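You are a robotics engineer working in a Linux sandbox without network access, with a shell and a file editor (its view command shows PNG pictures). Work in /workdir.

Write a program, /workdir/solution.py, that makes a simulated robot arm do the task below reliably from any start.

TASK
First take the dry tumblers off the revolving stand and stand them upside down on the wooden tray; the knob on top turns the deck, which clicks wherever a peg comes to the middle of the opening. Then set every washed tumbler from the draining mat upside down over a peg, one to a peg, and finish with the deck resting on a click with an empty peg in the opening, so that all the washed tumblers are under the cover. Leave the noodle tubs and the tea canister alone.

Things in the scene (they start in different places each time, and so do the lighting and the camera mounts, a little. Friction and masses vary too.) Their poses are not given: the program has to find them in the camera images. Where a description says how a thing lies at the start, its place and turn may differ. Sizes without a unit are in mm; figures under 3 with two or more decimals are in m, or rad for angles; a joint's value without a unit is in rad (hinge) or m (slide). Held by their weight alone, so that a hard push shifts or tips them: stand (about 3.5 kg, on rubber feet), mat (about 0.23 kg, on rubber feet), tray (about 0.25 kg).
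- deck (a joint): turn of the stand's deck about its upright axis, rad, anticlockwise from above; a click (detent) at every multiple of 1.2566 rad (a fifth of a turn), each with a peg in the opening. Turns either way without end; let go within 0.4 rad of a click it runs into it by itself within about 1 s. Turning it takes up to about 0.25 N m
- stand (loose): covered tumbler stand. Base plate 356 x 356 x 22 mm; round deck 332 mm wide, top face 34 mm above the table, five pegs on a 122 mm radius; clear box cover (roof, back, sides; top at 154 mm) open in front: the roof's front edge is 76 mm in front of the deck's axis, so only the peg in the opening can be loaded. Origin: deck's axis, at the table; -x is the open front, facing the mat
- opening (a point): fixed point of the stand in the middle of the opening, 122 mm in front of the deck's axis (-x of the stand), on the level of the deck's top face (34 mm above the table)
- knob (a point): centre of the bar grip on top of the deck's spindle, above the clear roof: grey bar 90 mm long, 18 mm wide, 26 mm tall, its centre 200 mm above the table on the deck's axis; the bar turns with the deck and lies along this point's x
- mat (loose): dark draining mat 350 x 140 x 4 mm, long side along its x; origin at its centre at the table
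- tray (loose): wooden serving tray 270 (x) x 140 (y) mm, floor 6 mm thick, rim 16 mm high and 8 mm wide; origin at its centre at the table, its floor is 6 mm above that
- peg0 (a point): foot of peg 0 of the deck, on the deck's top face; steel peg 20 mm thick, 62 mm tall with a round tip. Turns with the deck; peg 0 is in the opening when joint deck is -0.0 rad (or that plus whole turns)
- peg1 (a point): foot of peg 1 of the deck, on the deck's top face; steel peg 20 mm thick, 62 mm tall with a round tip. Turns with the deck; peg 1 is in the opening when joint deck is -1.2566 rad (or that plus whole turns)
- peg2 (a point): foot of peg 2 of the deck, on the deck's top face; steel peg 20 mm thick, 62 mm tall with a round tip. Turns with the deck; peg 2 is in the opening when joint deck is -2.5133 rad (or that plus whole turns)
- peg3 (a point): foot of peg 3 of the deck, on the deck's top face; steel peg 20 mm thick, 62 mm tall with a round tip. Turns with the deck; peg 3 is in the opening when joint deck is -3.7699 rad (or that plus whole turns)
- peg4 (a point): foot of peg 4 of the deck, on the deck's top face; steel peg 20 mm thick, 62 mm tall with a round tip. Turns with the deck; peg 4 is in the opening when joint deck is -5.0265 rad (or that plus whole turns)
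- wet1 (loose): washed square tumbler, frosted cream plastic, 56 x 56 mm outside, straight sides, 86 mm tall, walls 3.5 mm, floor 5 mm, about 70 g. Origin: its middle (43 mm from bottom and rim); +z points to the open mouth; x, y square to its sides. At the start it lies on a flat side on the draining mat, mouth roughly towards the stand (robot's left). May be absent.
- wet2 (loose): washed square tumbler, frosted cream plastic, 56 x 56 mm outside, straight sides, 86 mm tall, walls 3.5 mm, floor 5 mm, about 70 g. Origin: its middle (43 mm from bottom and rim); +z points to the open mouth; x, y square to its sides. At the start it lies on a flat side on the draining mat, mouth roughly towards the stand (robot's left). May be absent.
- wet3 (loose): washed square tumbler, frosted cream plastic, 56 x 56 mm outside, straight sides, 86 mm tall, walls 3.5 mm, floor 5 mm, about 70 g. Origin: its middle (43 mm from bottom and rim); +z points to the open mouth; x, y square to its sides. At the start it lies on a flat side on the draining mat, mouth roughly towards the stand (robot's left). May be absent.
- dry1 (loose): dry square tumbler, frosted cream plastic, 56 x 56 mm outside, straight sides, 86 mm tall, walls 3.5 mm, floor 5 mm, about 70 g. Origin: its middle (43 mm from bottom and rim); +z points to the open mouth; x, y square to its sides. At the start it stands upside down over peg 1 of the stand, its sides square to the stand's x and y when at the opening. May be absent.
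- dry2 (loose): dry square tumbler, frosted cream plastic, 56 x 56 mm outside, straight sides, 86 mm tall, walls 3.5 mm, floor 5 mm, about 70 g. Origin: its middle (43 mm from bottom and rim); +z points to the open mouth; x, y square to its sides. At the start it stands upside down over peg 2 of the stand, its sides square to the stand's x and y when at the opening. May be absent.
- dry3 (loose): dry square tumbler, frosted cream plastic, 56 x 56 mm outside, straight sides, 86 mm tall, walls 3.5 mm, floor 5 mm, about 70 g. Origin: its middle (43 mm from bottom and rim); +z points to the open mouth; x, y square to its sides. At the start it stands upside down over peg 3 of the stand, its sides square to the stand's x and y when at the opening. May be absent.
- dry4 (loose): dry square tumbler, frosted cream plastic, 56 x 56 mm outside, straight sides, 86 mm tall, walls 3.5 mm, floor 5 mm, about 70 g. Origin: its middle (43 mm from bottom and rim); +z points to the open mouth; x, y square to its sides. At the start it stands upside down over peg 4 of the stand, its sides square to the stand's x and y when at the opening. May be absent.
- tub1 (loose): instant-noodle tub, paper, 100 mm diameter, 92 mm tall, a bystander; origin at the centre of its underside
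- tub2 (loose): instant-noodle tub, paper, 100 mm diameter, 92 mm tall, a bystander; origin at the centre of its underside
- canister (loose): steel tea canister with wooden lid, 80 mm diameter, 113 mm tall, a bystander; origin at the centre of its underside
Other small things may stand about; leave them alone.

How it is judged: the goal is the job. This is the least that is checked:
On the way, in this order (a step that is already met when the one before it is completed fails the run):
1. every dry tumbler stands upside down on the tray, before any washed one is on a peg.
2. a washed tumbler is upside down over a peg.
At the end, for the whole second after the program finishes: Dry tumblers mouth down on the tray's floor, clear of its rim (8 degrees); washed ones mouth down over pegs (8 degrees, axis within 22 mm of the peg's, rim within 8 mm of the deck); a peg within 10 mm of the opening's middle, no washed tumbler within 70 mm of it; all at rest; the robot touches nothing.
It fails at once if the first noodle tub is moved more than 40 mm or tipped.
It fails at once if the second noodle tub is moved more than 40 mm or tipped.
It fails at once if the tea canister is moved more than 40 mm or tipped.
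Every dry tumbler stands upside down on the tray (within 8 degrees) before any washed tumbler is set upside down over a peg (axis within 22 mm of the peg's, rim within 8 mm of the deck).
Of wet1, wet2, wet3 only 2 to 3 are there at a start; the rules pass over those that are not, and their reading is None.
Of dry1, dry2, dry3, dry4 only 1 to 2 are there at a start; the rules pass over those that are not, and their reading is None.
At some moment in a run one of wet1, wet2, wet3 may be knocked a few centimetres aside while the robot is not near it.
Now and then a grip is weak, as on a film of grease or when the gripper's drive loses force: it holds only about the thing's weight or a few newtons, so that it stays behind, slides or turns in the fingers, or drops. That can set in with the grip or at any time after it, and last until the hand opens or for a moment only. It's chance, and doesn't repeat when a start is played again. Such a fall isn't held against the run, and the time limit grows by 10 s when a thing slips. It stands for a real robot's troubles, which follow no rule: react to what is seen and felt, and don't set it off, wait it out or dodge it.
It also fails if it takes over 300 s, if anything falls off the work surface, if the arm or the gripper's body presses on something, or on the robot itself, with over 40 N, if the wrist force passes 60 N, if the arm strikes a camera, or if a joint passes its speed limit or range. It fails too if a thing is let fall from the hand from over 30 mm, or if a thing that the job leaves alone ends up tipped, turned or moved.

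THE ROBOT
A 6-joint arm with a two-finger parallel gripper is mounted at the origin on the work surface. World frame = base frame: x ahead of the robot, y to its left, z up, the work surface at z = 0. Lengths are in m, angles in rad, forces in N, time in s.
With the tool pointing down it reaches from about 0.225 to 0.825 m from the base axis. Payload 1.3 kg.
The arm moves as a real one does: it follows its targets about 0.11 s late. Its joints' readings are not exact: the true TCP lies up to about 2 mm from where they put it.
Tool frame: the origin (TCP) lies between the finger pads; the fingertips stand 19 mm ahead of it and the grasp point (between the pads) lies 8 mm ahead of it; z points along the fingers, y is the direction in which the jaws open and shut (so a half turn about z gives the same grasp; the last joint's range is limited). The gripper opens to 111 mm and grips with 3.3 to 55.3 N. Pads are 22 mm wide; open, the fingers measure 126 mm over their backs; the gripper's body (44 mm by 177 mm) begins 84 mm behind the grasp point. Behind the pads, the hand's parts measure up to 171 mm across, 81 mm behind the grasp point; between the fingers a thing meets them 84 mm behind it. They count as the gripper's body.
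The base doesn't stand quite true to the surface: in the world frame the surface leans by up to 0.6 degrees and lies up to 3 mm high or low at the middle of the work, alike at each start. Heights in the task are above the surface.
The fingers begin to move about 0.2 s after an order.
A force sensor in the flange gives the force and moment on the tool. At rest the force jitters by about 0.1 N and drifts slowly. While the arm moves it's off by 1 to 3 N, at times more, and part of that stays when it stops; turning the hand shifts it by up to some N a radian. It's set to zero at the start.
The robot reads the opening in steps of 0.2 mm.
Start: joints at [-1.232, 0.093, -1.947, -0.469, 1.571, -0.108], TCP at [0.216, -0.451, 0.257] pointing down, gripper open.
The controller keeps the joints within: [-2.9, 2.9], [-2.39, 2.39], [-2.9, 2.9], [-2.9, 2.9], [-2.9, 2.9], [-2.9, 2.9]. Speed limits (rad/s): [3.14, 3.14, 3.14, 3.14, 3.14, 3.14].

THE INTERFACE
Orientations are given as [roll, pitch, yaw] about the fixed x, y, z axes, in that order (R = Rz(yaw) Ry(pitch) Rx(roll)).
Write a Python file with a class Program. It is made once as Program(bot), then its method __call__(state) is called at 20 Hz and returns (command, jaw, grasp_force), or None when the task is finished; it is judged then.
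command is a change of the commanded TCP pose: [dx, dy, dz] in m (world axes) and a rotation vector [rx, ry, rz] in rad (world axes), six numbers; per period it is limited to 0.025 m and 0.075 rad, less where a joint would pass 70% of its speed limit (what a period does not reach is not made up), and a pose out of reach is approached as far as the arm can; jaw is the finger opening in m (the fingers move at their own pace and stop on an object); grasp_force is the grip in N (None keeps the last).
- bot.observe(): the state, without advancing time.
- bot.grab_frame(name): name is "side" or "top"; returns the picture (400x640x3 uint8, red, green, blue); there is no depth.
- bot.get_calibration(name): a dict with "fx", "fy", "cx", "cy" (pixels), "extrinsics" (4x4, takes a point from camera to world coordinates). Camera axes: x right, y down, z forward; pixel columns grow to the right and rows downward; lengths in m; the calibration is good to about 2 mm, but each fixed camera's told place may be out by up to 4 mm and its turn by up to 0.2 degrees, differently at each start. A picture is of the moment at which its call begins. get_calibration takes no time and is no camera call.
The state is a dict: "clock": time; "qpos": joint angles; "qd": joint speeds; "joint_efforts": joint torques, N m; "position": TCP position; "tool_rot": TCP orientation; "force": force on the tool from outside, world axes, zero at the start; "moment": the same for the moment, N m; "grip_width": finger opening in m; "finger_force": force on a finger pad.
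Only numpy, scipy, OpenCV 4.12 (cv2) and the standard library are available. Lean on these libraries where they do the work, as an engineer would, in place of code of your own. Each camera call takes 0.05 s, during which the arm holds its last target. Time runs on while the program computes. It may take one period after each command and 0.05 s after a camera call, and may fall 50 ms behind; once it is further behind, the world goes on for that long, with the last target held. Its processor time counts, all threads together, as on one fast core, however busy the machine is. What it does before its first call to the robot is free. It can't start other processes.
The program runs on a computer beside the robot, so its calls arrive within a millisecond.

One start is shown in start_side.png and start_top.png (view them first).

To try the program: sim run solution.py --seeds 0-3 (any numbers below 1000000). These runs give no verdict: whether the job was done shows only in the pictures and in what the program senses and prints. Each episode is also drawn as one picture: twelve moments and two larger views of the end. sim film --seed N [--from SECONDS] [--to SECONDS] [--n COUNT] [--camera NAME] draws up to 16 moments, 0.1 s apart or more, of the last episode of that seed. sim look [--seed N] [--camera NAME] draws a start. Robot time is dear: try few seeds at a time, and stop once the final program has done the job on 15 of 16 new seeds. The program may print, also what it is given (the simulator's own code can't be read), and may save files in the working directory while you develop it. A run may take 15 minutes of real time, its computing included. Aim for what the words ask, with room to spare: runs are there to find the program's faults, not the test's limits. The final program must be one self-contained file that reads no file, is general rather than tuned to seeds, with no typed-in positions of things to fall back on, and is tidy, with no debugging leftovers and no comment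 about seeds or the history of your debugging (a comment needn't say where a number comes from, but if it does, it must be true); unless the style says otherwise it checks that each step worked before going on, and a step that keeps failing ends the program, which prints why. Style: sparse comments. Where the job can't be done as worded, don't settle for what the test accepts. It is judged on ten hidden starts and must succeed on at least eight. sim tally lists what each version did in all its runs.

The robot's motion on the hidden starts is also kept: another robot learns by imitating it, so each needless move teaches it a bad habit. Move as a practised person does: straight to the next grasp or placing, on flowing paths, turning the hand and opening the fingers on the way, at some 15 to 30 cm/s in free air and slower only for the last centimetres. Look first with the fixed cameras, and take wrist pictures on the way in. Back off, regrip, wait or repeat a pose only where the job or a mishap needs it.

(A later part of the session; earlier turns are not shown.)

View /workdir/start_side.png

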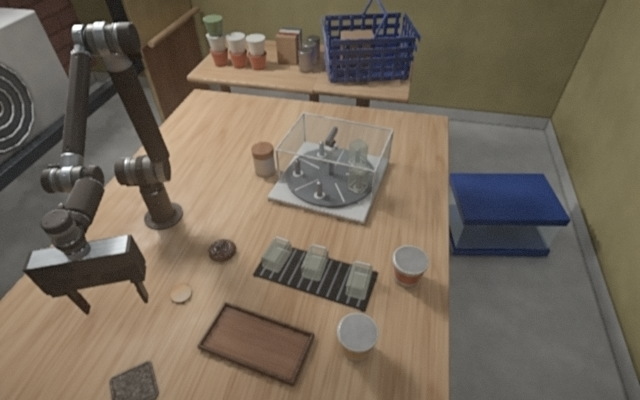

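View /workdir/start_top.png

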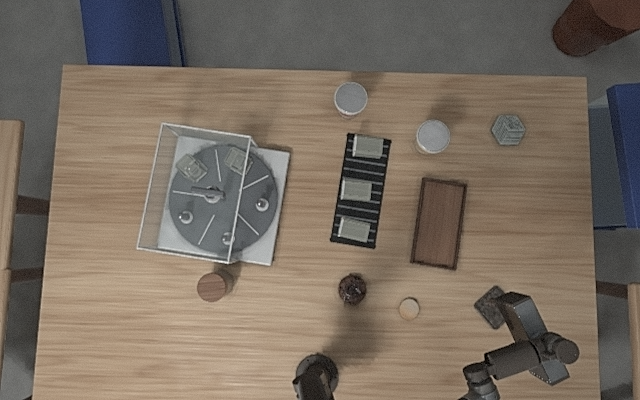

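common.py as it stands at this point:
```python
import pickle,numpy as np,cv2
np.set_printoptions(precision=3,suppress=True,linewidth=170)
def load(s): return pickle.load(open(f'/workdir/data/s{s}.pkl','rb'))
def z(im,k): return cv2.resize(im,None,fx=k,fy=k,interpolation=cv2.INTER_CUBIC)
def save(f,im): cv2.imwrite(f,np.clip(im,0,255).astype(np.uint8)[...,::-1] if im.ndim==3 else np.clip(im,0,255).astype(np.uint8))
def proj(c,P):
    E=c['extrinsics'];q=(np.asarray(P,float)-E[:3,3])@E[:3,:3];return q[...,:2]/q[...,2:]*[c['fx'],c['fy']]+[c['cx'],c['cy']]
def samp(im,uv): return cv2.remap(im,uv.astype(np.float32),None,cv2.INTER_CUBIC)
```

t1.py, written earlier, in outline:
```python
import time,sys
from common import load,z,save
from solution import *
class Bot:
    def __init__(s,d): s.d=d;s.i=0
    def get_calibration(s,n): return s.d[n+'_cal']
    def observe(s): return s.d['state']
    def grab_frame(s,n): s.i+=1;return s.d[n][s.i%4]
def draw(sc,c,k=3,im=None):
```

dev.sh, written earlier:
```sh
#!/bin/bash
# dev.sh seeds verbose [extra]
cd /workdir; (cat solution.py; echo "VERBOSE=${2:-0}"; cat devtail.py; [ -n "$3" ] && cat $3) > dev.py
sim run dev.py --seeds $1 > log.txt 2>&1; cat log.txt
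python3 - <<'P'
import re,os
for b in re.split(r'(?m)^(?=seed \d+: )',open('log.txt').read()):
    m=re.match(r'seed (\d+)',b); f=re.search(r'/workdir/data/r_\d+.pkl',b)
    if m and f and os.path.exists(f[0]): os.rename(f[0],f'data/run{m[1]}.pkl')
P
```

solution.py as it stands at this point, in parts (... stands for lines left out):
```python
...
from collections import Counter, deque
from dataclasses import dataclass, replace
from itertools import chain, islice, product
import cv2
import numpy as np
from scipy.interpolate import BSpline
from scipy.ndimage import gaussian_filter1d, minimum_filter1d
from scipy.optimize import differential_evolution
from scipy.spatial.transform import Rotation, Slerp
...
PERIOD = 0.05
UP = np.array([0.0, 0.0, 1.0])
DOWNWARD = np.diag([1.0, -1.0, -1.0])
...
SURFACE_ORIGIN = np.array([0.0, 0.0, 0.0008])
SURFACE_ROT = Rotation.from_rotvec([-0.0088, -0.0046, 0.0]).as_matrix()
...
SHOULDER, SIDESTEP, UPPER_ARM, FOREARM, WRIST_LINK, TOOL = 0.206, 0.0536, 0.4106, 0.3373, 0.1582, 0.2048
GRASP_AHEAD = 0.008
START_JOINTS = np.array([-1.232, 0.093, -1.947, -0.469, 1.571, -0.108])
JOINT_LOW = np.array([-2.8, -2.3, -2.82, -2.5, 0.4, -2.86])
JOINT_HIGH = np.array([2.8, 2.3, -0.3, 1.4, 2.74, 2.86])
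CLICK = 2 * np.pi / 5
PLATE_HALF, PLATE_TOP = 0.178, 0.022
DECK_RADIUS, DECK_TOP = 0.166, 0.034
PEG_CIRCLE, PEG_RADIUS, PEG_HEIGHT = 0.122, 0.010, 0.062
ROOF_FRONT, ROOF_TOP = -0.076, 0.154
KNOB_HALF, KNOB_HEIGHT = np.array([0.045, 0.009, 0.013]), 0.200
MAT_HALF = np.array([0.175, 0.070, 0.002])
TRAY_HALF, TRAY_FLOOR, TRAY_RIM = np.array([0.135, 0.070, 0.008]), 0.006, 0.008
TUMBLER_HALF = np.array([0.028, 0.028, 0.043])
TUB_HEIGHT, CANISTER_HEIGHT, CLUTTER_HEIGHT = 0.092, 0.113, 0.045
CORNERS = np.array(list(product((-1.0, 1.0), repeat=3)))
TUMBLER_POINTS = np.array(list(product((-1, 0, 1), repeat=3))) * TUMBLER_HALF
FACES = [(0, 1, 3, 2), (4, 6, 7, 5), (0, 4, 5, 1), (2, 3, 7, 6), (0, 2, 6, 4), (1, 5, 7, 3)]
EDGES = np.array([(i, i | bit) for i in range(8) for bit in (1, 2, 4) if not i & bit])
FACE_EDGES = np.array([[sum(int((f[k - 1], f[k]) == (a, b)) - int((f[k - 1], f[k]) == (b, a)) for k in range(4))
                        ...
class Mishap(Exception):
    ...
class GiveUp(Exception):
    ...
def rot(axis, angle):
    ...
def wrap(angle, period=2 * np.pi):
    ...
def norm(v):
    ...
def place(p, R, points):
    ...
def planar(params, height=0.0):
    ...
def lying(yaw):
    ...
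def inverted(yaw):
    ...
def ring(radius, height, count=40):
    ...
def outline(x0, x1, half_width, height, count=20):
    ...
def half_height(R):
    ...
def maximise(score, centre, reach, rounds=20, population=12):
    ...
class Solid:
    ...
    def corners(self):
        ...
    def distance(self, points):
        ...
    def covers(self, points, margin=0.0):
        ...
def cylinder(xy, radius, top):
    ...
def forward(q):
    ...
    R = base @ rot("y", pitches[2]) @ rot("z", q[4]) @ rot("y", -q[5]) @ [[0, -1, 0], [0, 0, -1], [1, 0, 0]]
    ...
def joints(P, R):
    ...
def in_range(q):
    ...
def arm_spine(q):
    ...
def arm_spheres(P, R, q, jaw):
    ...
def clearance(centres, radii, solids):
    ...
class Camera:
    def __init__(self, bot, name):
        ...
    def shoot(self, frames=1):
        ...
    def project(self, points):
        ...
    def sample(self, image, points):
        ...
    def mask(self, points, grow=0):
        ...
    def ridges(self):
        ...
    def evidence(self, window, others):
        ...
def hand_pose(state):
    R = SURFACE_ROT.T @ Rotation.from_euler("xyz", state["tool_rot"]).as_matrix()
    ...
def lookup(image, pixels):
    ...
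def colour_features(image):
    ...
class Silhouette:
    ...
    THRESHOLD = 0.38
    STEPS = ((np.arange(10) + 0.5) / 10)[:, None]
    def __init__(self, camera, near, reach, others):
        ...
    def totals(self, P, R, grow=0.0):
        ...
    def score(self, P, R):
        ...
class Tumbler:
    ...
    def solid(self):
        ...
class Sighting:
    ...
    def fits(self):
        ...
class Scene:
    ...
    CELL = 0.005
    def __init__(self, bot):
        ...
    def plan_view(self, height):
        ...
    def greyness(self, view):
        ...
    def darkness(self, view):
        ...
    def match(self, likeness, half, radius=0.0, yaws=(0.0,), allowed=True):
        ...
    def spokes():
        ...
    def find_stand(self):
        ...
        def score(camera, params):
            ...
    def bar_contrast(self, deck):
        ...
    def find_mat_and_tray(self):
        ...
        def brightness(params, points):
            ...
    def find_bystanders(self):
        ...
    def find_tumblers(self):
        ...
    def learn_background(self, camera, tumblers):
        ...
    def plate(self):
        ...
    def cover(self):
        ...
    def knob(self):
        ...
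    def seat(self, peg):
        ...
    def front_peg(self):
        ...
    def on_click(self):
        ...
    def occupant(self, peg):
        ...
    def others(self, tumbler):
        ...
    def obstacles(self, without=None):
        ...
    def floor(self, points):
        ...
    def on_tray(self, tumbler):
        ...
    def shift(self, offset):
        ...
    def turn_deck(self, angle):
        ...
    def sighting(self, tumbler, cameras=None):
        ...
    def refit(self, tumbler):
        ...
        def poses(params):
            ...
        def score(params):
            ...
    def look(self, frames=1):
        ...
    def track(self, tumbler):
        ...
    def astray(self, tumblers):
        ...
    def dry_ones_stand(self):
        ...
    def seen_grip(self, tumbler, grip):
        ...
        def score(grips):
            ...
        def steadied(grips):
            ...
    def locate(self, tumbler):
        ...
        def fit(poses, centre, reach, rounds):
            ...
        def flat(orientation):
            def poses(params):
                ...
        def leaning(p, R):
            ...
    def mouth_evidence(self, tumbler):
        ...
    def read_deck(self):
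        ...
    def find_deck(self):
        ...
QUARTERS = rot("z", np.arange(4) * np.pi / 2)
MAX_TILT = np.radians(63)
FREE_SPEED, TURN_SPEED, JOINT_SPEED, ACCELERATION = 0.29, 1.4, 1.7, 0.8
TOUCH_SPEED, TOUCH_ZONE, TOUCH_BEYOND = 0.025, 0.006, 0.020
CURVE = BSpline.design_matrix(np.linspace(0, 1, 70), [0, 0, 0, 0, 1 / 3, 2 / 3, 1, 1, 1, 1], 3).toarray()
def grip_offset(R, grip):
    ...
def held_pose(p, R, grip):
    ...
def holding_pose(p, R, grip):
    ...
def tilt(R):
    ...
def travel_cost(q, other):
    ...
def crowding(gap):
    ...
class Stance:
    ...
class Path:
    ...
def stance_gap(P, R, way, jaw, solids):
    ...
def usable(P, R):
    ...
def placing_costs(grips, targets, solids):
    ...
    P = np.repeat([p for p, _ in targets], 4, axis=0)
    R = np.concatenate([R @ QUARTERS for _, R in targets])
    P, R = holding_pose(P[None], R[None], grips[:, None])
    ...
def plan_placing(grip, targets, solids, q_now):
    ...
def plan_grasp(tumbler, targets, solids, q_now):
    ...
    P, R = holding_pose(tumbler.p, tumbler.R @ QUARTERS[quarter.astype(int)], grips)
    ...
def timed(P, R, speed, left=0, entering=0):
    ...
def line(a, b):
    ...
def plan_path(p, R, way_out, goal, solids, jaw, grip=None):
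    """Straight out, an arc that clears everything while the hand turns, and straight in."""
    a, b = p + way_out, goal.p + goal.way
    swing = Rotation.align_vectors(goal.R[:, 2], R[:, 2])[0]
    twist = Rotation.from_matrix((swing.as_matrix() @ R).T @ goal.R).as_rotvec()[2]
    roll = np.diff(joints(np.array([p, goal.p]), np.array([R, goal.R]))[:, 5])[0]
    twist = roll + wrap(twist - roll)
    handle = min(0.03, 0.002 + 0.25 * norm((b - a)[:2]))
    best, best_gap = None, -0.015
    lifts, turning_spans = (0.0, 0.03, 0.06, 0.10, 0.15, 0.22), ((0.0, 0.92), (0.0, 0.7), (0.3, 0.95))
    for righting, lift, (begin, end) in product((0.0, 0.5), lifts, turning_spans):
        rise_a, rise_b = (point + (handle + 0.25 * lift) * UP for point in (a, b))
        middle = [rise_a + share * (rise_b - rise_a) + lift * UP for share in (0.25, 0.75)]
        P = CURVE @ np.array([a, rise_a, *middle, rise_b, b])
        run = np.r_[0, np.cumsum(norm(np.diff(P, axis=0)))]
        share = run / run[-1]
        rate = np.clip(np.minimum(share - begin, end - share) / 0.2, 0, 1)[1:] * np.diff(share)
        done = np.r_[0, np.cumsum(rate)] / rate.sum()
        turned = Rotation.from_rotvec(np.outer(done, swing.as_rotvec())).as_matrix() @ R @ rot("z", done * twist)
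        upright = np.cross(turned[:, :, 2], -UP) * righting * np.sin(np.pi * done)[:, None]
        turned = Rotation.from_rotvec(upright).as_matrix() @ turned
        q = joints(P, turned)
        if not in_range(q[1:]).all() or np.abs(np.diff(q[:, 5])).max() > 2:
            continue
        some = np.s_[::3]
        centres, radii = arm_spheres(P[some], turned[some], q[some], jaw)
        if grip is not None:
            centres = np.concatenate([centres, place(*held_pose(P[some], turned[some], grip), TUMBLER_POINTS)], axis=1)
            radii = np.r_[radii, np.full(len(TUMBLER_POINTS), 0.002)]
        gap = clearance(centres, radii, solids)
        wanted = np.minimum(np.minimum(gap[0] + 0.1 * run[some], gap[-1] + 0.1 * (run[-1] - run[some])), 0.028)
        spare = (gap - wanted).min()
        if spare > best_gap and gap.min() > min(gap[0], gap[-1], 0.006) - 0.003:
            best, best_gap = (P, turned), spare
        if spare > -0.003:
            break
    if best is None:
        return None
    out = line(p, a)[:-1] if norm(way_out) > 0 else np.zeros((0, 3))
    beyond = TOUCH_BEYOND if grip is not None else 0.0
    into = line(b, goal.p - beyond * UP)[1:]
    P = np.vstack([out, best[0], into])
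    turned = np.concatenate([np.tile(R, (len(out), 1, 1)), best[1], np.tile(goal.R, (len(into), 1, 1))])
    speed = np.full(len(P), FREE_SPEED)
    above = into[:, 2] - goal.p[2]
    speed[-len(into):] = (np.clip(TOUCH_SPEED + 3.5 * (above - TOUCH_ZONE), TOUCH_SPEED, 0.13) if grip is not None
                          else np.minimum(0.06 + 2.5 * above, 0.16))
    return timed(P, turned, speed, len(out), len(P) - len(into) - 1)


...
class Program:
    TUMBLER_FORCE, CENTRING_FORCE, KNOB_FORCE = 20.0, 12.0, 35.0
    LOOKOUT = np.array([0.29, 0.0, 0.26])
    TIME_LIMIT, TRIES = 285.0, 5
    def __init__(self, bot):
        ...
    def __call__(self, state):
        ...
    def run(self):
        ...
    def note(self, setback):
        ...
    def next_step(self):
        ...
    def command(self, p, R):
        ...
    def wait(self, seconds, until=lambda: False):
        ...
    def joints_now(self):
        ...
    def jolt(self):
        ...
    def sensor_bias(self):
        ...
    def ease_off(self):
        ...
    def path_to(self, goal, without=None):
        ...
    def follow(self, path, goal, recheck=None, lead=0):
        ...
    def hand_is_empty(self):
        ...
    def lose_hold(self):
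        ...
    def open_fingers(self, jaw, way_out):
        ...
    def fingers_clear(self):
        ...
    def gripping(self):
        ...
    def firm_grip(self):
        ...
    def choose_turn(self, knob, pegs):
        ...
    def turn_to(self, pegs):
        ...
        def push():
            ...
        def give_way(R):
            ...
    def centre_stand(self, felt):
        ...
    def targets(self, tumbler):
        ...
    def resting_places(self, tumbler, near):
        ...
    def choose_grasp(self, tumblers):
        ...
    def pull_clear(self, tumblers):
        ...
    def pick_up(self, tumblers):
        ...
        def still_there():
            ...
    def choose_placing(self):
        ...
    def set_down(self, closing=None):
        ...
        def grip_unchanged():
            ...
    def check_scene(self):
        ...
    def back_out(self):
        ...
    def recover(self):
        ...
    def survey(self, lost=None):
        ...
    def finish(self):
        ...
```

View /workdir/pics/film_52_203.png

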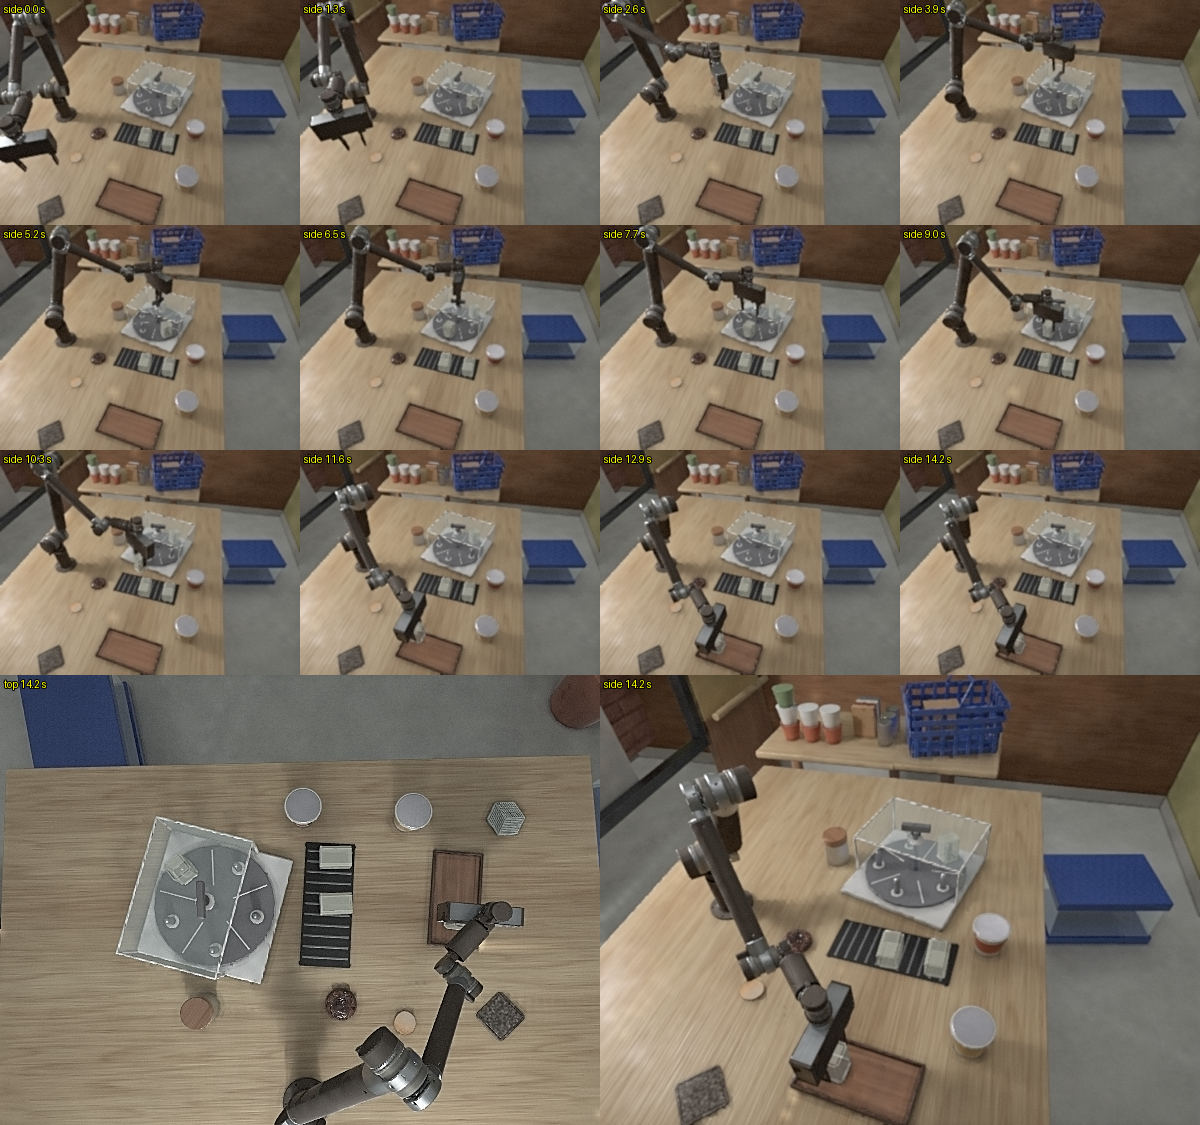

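```bash
cd /workdir; cat > dump.py <<'E'
_pp=plan_path
def plan_path(*a):
    r=_pp(*a)
    if r is None:
        p,R,w,g,s,j,gr=a
        _pk.dump((p,R,w,vars(g),[vars(x) for x in s],j,gr),open('/workdir/data/noway.pkl','wb'))
        print('NOWAY',joints(np.array([p,g.p]),np.array([R,g.R])),w)
    return r
E
./dev.sh 203 1 dump.py | tail -30; cat mock.py; cat mock2.py | head -60
```

```text
seed 203: ran (14.17 s, 0.57 s of it while the program computed)
  peaks (forces smoothed over 0.04 s; joint_speed as a share of its limit): {'wrist_N': 8.93, 'joint_speed': 0.53}
  printed:
      0.0 path [0.537 0.246 0.203] 3.5 zmax 0.272 0ms
      4.2 bias [0.516 2.5   0.071]
      4.2 track True False 1 [0.639 0.178 0.077] [0.645 0.101 1.   ] 0ms
      4.2 track True False 3 [0.495 0.36  0.077] [0.343 0.12  0.417] 0ms
      5.9 shift [ 0.398 -4.971  0.   ]
      5.9 track True True None [ 0.534 -0.094  0.032] [0.91  0.065 1.   ] 24ms
      5.9 track True True None [ 0.664 -0.096  0.032] [0.929 0.092 1.   ] 27ms
      5.9 track True False 1 [0.504 0.124 0.077] [0.749 0.101 0.991] 0ms
      5.9 track True False 3 [0.634 0.316 0.077] [0.503 0.068 0.551] 0ms
      5.9 grasp [0.504 0.124 0.081] 0.0 0.088 3.1 83ms
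      5.9 path [0.504 0.124 0.081] 2.25 zmax 0.276 8ms
      8.6 path [ 0.487 -0.421  0.053] 4.4 zmax 0.179 3ms
      11.7 grip 0.0  [0. 0. 0.] 20ms
      12.8 release short 0.2
    NOWAY [[-0.798  0.698 -1.728 -0.855  1.571 -0.686]
     [ 0.33   0.35  -1.769 -0.549  1.571 -2.849]] [0.    0.    0.063]
    NOWAY [[-0.798  0.698 -1.728 -0.855  1.571 -0.686]
     [ 0.33   0.35  -1.769 -0.549  1.571 -2.849]] [0.    0.    0.153]
    Stopped: there is no free way for the arm.
    /workdir/data/r_12562.pkl
seed 203 drawn, picture: /workdir/pics/film_53_203.png
1 run
# kinematic dry run of the planner with the saved first pictures
import sys,time
from common import load
import solution as S
from solution import *
np.set_printoptions(precision=3,suppress=True,linewidth=200)
class Bot:
    def __init__(s,d): s.d=d;s.i=0;s.st=dict(d['state'])
    def get_calibration(s,n): return s.d[n+'_cal']
    def observe(s): return s.st
    def grab_frame(s,n): s.i+=1;return s.d[n][s.i%4]
Scene.track=lambda s,t:True
Scene.seen_grip=lambda s,t,g:g
Scene.find_deck=lambda s:None
Scene.read_deck=lambda s:None
def play(seed,edit=None,verbose=False):
    b=Bot(load(seed));P=Program(b);n=0;Q=[];mx=0;tr=[]
    while True:
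        r=P(b.st)
        if r is None:break
        n+=1;mx=np.maximum(mx,[norm(r[0][:3]),norm(r[0][3:])])
        R=SURFACE_ROT@P.R;p=SURFACE_ROT@(P.p-.008*P.R[:,2])+SURFACE_ORIGIN
        w=r[1] if r[1]>0 else (.056 if P.held else .018)
        q=joints(P.p[None],P.R[None])[0];Q.append(q);tr.append(P.p)
        b.st=dict(b.st,position=p,tool_rot=Rotation.from_matrix(R).as_euler('xyz'),grip_width=w,finger_force=30*(r[1]==0),clock=n/20,qpos=q)
    Q=np.array(Q);print(seed,n/20,mx,np.abs(np.diff(Q,axis=0)).max(0)*20,Q.min(0),Q.max(0))
    return np.array(tr)
if __name__=='__main__':
    for s in range(12): play(s)
import sys,time,io,contextlib
from common import load
import solution as S
from solution import *
from t1 import Bot
np.set_printoptions(precision=3,suppress=True,linewidth=200)
import copy
scenes={s:Scene(Bot(load(s))) for s in range(12)}
Scene.track=lambda s,t:True
Scene.seen_grip=lambda s,t,g:g
Scene.find_deck=Scene.read_deck=Scene.look=lambda s,**k:None
Camera.shoot=lambda s,*a,**k:None
def play(k):
    g=np.random.default_rng(k);seed=k%12;sc=copy.copy(scenes[seed])
    for a in ('tumblers','bystanders'): setattr(sc,a,[replace(t) for t in getattr(sc,a)])
    sc.mat,sc.tray=replace(sc.mat),replace(sc.tray);sc.cameras=()
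    dry=[t for t in sc.tumblers if not t.washed];wet=[t for t in sc.tumblers if t.washed]
    kind='knock' if k>=1000 else g.choice(['lie','lie','lie','up','down','adj']);washed=g.random()<.6 or kind in('adj','knock');g.shuffle(wet)
    t=wet[0] if washed else dry[0]
    for d,x in zip(dry,(-.06,.06)):
        if d is not t: d.peg=None;d.p=sc.tray.p*[1,1,0]+sc.tray.R@[x,0,.049];d.R=sc.tray.R@DOWNWARD
    t.peg=None
    for _ in range(1000):
        yaw=g.uniform(-np.pi,np.pi)
        if kind=='knock':
            R=rot('z',g.uniform(-.4,.4))@t.R;p=t.p+g.uniform(.04,.1)*np.array([np.cos(yaw),np.sin(yaw),0]);p[2]=sc.floor(p)+.028
        elif kind=='adj':
            o=wet[1];R=o.R;p=o.p+R[:,1]*g.choice([-1,1])*g.uniform(.058,.075)+R[:,2]*g.uniform(-.03,.03)
        else:
            R={'lie':lying(yaw),'up':rot('z',yaw),'down':inverted(yaw)}[kind];p=np.array([g.uniform(.36,.70),g.uniform(-.12 if washed else -.42,.22),0]);p[2]=sc.floor(p)+half_height(R)
        pts=place(p,R,TUMBLER_POINTS)
        sol=[s for s in sc.obstacles(t) if s is not sc.tray and s is not sc.mat]
        if np.ptp(sc.floor(pts))<.005 and min(s.distance(pts+.002*UP).min() for s in sol)>0 and t.__class__(0,p,R).solid().distance(sc.seat(0)[0]-.02*UP)>.011: break
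    t.p,t.R=p,R
    b=Bot(load(seed));st=dict(load(seed)['state']);S_=S.Scene;S.Scene=type('X',(),{'__new__':lambda c,b:sc});P=Program(b);P.stand_felt=True
    P.p,P.R=P.LOOKOUT,inverted(0.);n=0;buf=io.StringIO();tmax=0;picks=0;was=False
    with contextlib.redirect_stdout(buf):
      while True:
        t0=time.process_time();r=P(st);tmax=max(tmax,time.process_time()-t0)
        if r is None:break
        n+=1;Rr=SURFACE_ROT@P.R;pp=SURFACE_ROT@(P.p-.008*P.R[:,2])+SURFACE_ORIGIN
        w=r[1] if r[1]>0 else (.056 if P.held else .018 if r[2]>30 else .086)
        picks+=bool(P.held) and not was;was=bool(P.held)
        st=dict(st,position=pp,tool_rot=Rotation.from_matrix(Rr).as_euler('xyz'),grip_width=w,finger_force=30*(r[1]==0),clock=n/20)
    S.Scene=S_
    out=buf.getvalue().strip().replace('\n',' / ')
    return out.endswith('cover.'),f'{k} {kind} washed={washed} {p} yaw {np.degrees(np.arctan2(R[1,2],R[0,2])):.0f} floor {sc.floor(p)} t={n/20} extra={picks-len(wet)-(not washed)} cpu {tmax:.1f} {out[:150]}'
if __name__=='__main__':
    bad=0
    for k in range(int(sys.argv[1]),int(sys.argv[2])):
        ok,s=play(k);bad+=not ok
        if not ok or (k>=1000 and ('too close' in s or 'extra=0' not in s)) or float(s.split('cpu ')[1].split()[0])>2: print(s,flush=True)
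    print('bad',bad)
```

```bash
cd /workdir; cp solution.py sol_before203.py
cat > mock3.py <<'E'
import sys,time,io,contextlib,copy,importlib,os
from common import load
S=importlib.import_module(os.environ.get('M','solution'));globals().update({k:v for k,v in vars(S).items() if k[0]!='_'})
from t1 import Bot
np.set_printoptions(precision=3,suppress=True,linewidth=200)
scenes={s:Scene(Bot(load(s))) for s in range(12)}
Scene.track=lambda s,t:True
Scene.seen_grip=lambda s,t,g:g
Scene.find_deck=Scene.read_deck=Scene.look=lambda s,**k:None
Camera.shoot=lambda s,*a,**k:None
def play(k):
    g=np.random.default_rng(k);seed=k%12;sc=copy.copy(scenes[seed])
    for a in ('tumblers','bystanders'): setattr(sc,a,[replace(t) for t in getattr(sc,a)])
    sc.mat,sc.tray=replace(sc.mat),replace(sc.tray);sc.cameras=()
    sc.shift(np.r_[g.uniform(-.03,.03,2),0])
    sc.stand=sc.stand+[g.uniform(-.015,.015),g.uniform(0,.03),0];sc.stand_yaw=np.pi/2+g.uniform(-.36,.36)
    sc.tray.R=rot('z',g.uniform(-.15,.15))@sc.tray.R
    wet=[t for t in sc.tumblers if t.washed]
    for t in wet: t.R=rot('z',g.uniform(-.15,.15))@t.R
    pegs=g.choice([1,2,3,4],g.integers(1,3),replace=False)
    sc.tumblers=wet+[Tumbler(False,*sc.seat(int(p)),int(p)) for p in pegs]
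    b=Bot(load(seed));st=dict(load(seed)['state']);S_=S.Scene;S.Scene=type('X',(),{'__new__':lambda c,b:sc});P=Program(b);P.stand_felt=True
    n=0;buf=io.StringIO();tmax=0;picks=0;was=False;Q=[];mx=0
    with contextlib.redirect_stdout(buf):
      while True:
        t0=time.process_time();r=P(st);tmax=max(tmax,time.process_time()-t0)
        if r is None:break
        n+=1;Rr=SURFACE_ROT@P.R;pp=SURFACE_ROT@(P.p-.008*P.R[:,2])+SURFACE_ORIGIN
        mx=np.maximum(mx,[norm(r[0][:3]),norm(r[0][3:])]);Q.append((P.p,P.R))
        w=r[1] if r[1]>0 else (.056 if P.held else .018 if r[2]!=20 else .086)
        picks+=bool(P.held) and not was;was=bool(P.held)
        st=dict(st,position=pp,tool_rot=Rotation.from_matrix(Rr).as_euler('xyz'),grip_width=w,finger_force=30*(r[1]==0),clock=n/20)
    S.Scene=S_
    Q=joints(np.array([a for a,_ in Q]),np.array([a for _,a in Q])) if Q else np.zeros((2,6))
    out=buf.getvalue().strip().replace('\n',' / ');extra=picks-len(wet)-len(pegs);qd=np.abs(np.diff(Q,axis=0)).max()*20
    return out.endswith('cover.'),out.startswith('Done') and extra==0 and mx[1]<.075 and qd<2.15 and abs(Q[:,5]).max()<2.875,f'{k} t={n/20} extra={extra} cpu {tmax:.1f} {mx} qd {qd:.2f} q6 {abs(Q[:,5]).max():.3f} {out[:150]}'
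if __name__=='__main__':
    bad=0
    for k in range(int(sys.argv[1]),int(sys.argv[2])):
        ok,clean,s=play(k);bad+=not ok
        if not clean: print(s,flush=True)
    print('bad',bad)
E
python3 - <<'E'
from common import load
from solution import *
from t1 import Bot
for s in range(12):
    sc=Scene(Bot(load(s)));print(sc.stand.round(3),round(sc.stand_yaw,2),round(sc.deck,2))
E
nproc
python3 - <<'E'
s=open('/workdir/solution.py').read()
old='''        q = joints(P, turned)
        if not in_range(q[1:]).all() or np.abs(np.diff(q[:, 5])).max() > 2:
            continue
'''
new='''        q = joints(P, turned)
        unchecked = np.unwrap(q[:, 5])
        q[1:, 5] = np.clip(unchecked[1:], JOINT_LOW[5] + 1e-6, JOINT_HIGH[5] - 1e-6)
        turned = turned @ rot("z", q[:, 5] - unchecked)
        if not in_range(q[1:]).all() or abs(q[-1, 5] - unchecked[-1]) > 0.01:
            continue
'''.replace('unchecked','free_roll')
assert old in s
open('/workdir/solution.py','w').write(s.replace(old,new))
import pickle
from solution import *
p,R,w,g,sol,j,gr=pickle.load(open('/workdir/data/noway.pkl','rb'))
r=plan_path(p,R,np.array([0,0,.063]),Stance(**g),[Solid(**x) for x in sol],j,gr);print(len(r.P)/20,joints(r.P,r.R)[::3,5].round(2))
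E
```

```text
[0.536 0.291 0.   ] 1.2 0.0
[0.584 0.257 0.   ] 1.57 0.0
[0.538 0.291 0.   ] 1.24 0.0
[0.501 0.291 0.   ] 1.43 0.0
[0.594 0.234 0.   ] 1.23 0.0
[0.577 0.243 0.   ] 1.31 0.0
[0.539 0.285 0.   ] 1.36 0.0
[0.544 0.325 0.   ] 1.29 0.0
[0.524 0.269 0.   ] 1.51 0.0
[0.561 0.309 0.   ] 1.52 0.0
[0.593 0.274 0.   ] 1.26 0.0
[0.495 0.323 0.   ] 1.22 0.0
4
4.15 [-0.69 -0.69 -0.69 -0.69 -0.69 -0.75 -0.88 -1.03 -1.2  -1.35 -1.51 -1.66
 -1.82 -1.97 -2.12 -2.27 -2.41 -2.56 -2.71 -2.83 -2.86 -2.86 -2.86 -2.86
 -2.85 -2.85 -2.85 -2.85]
```

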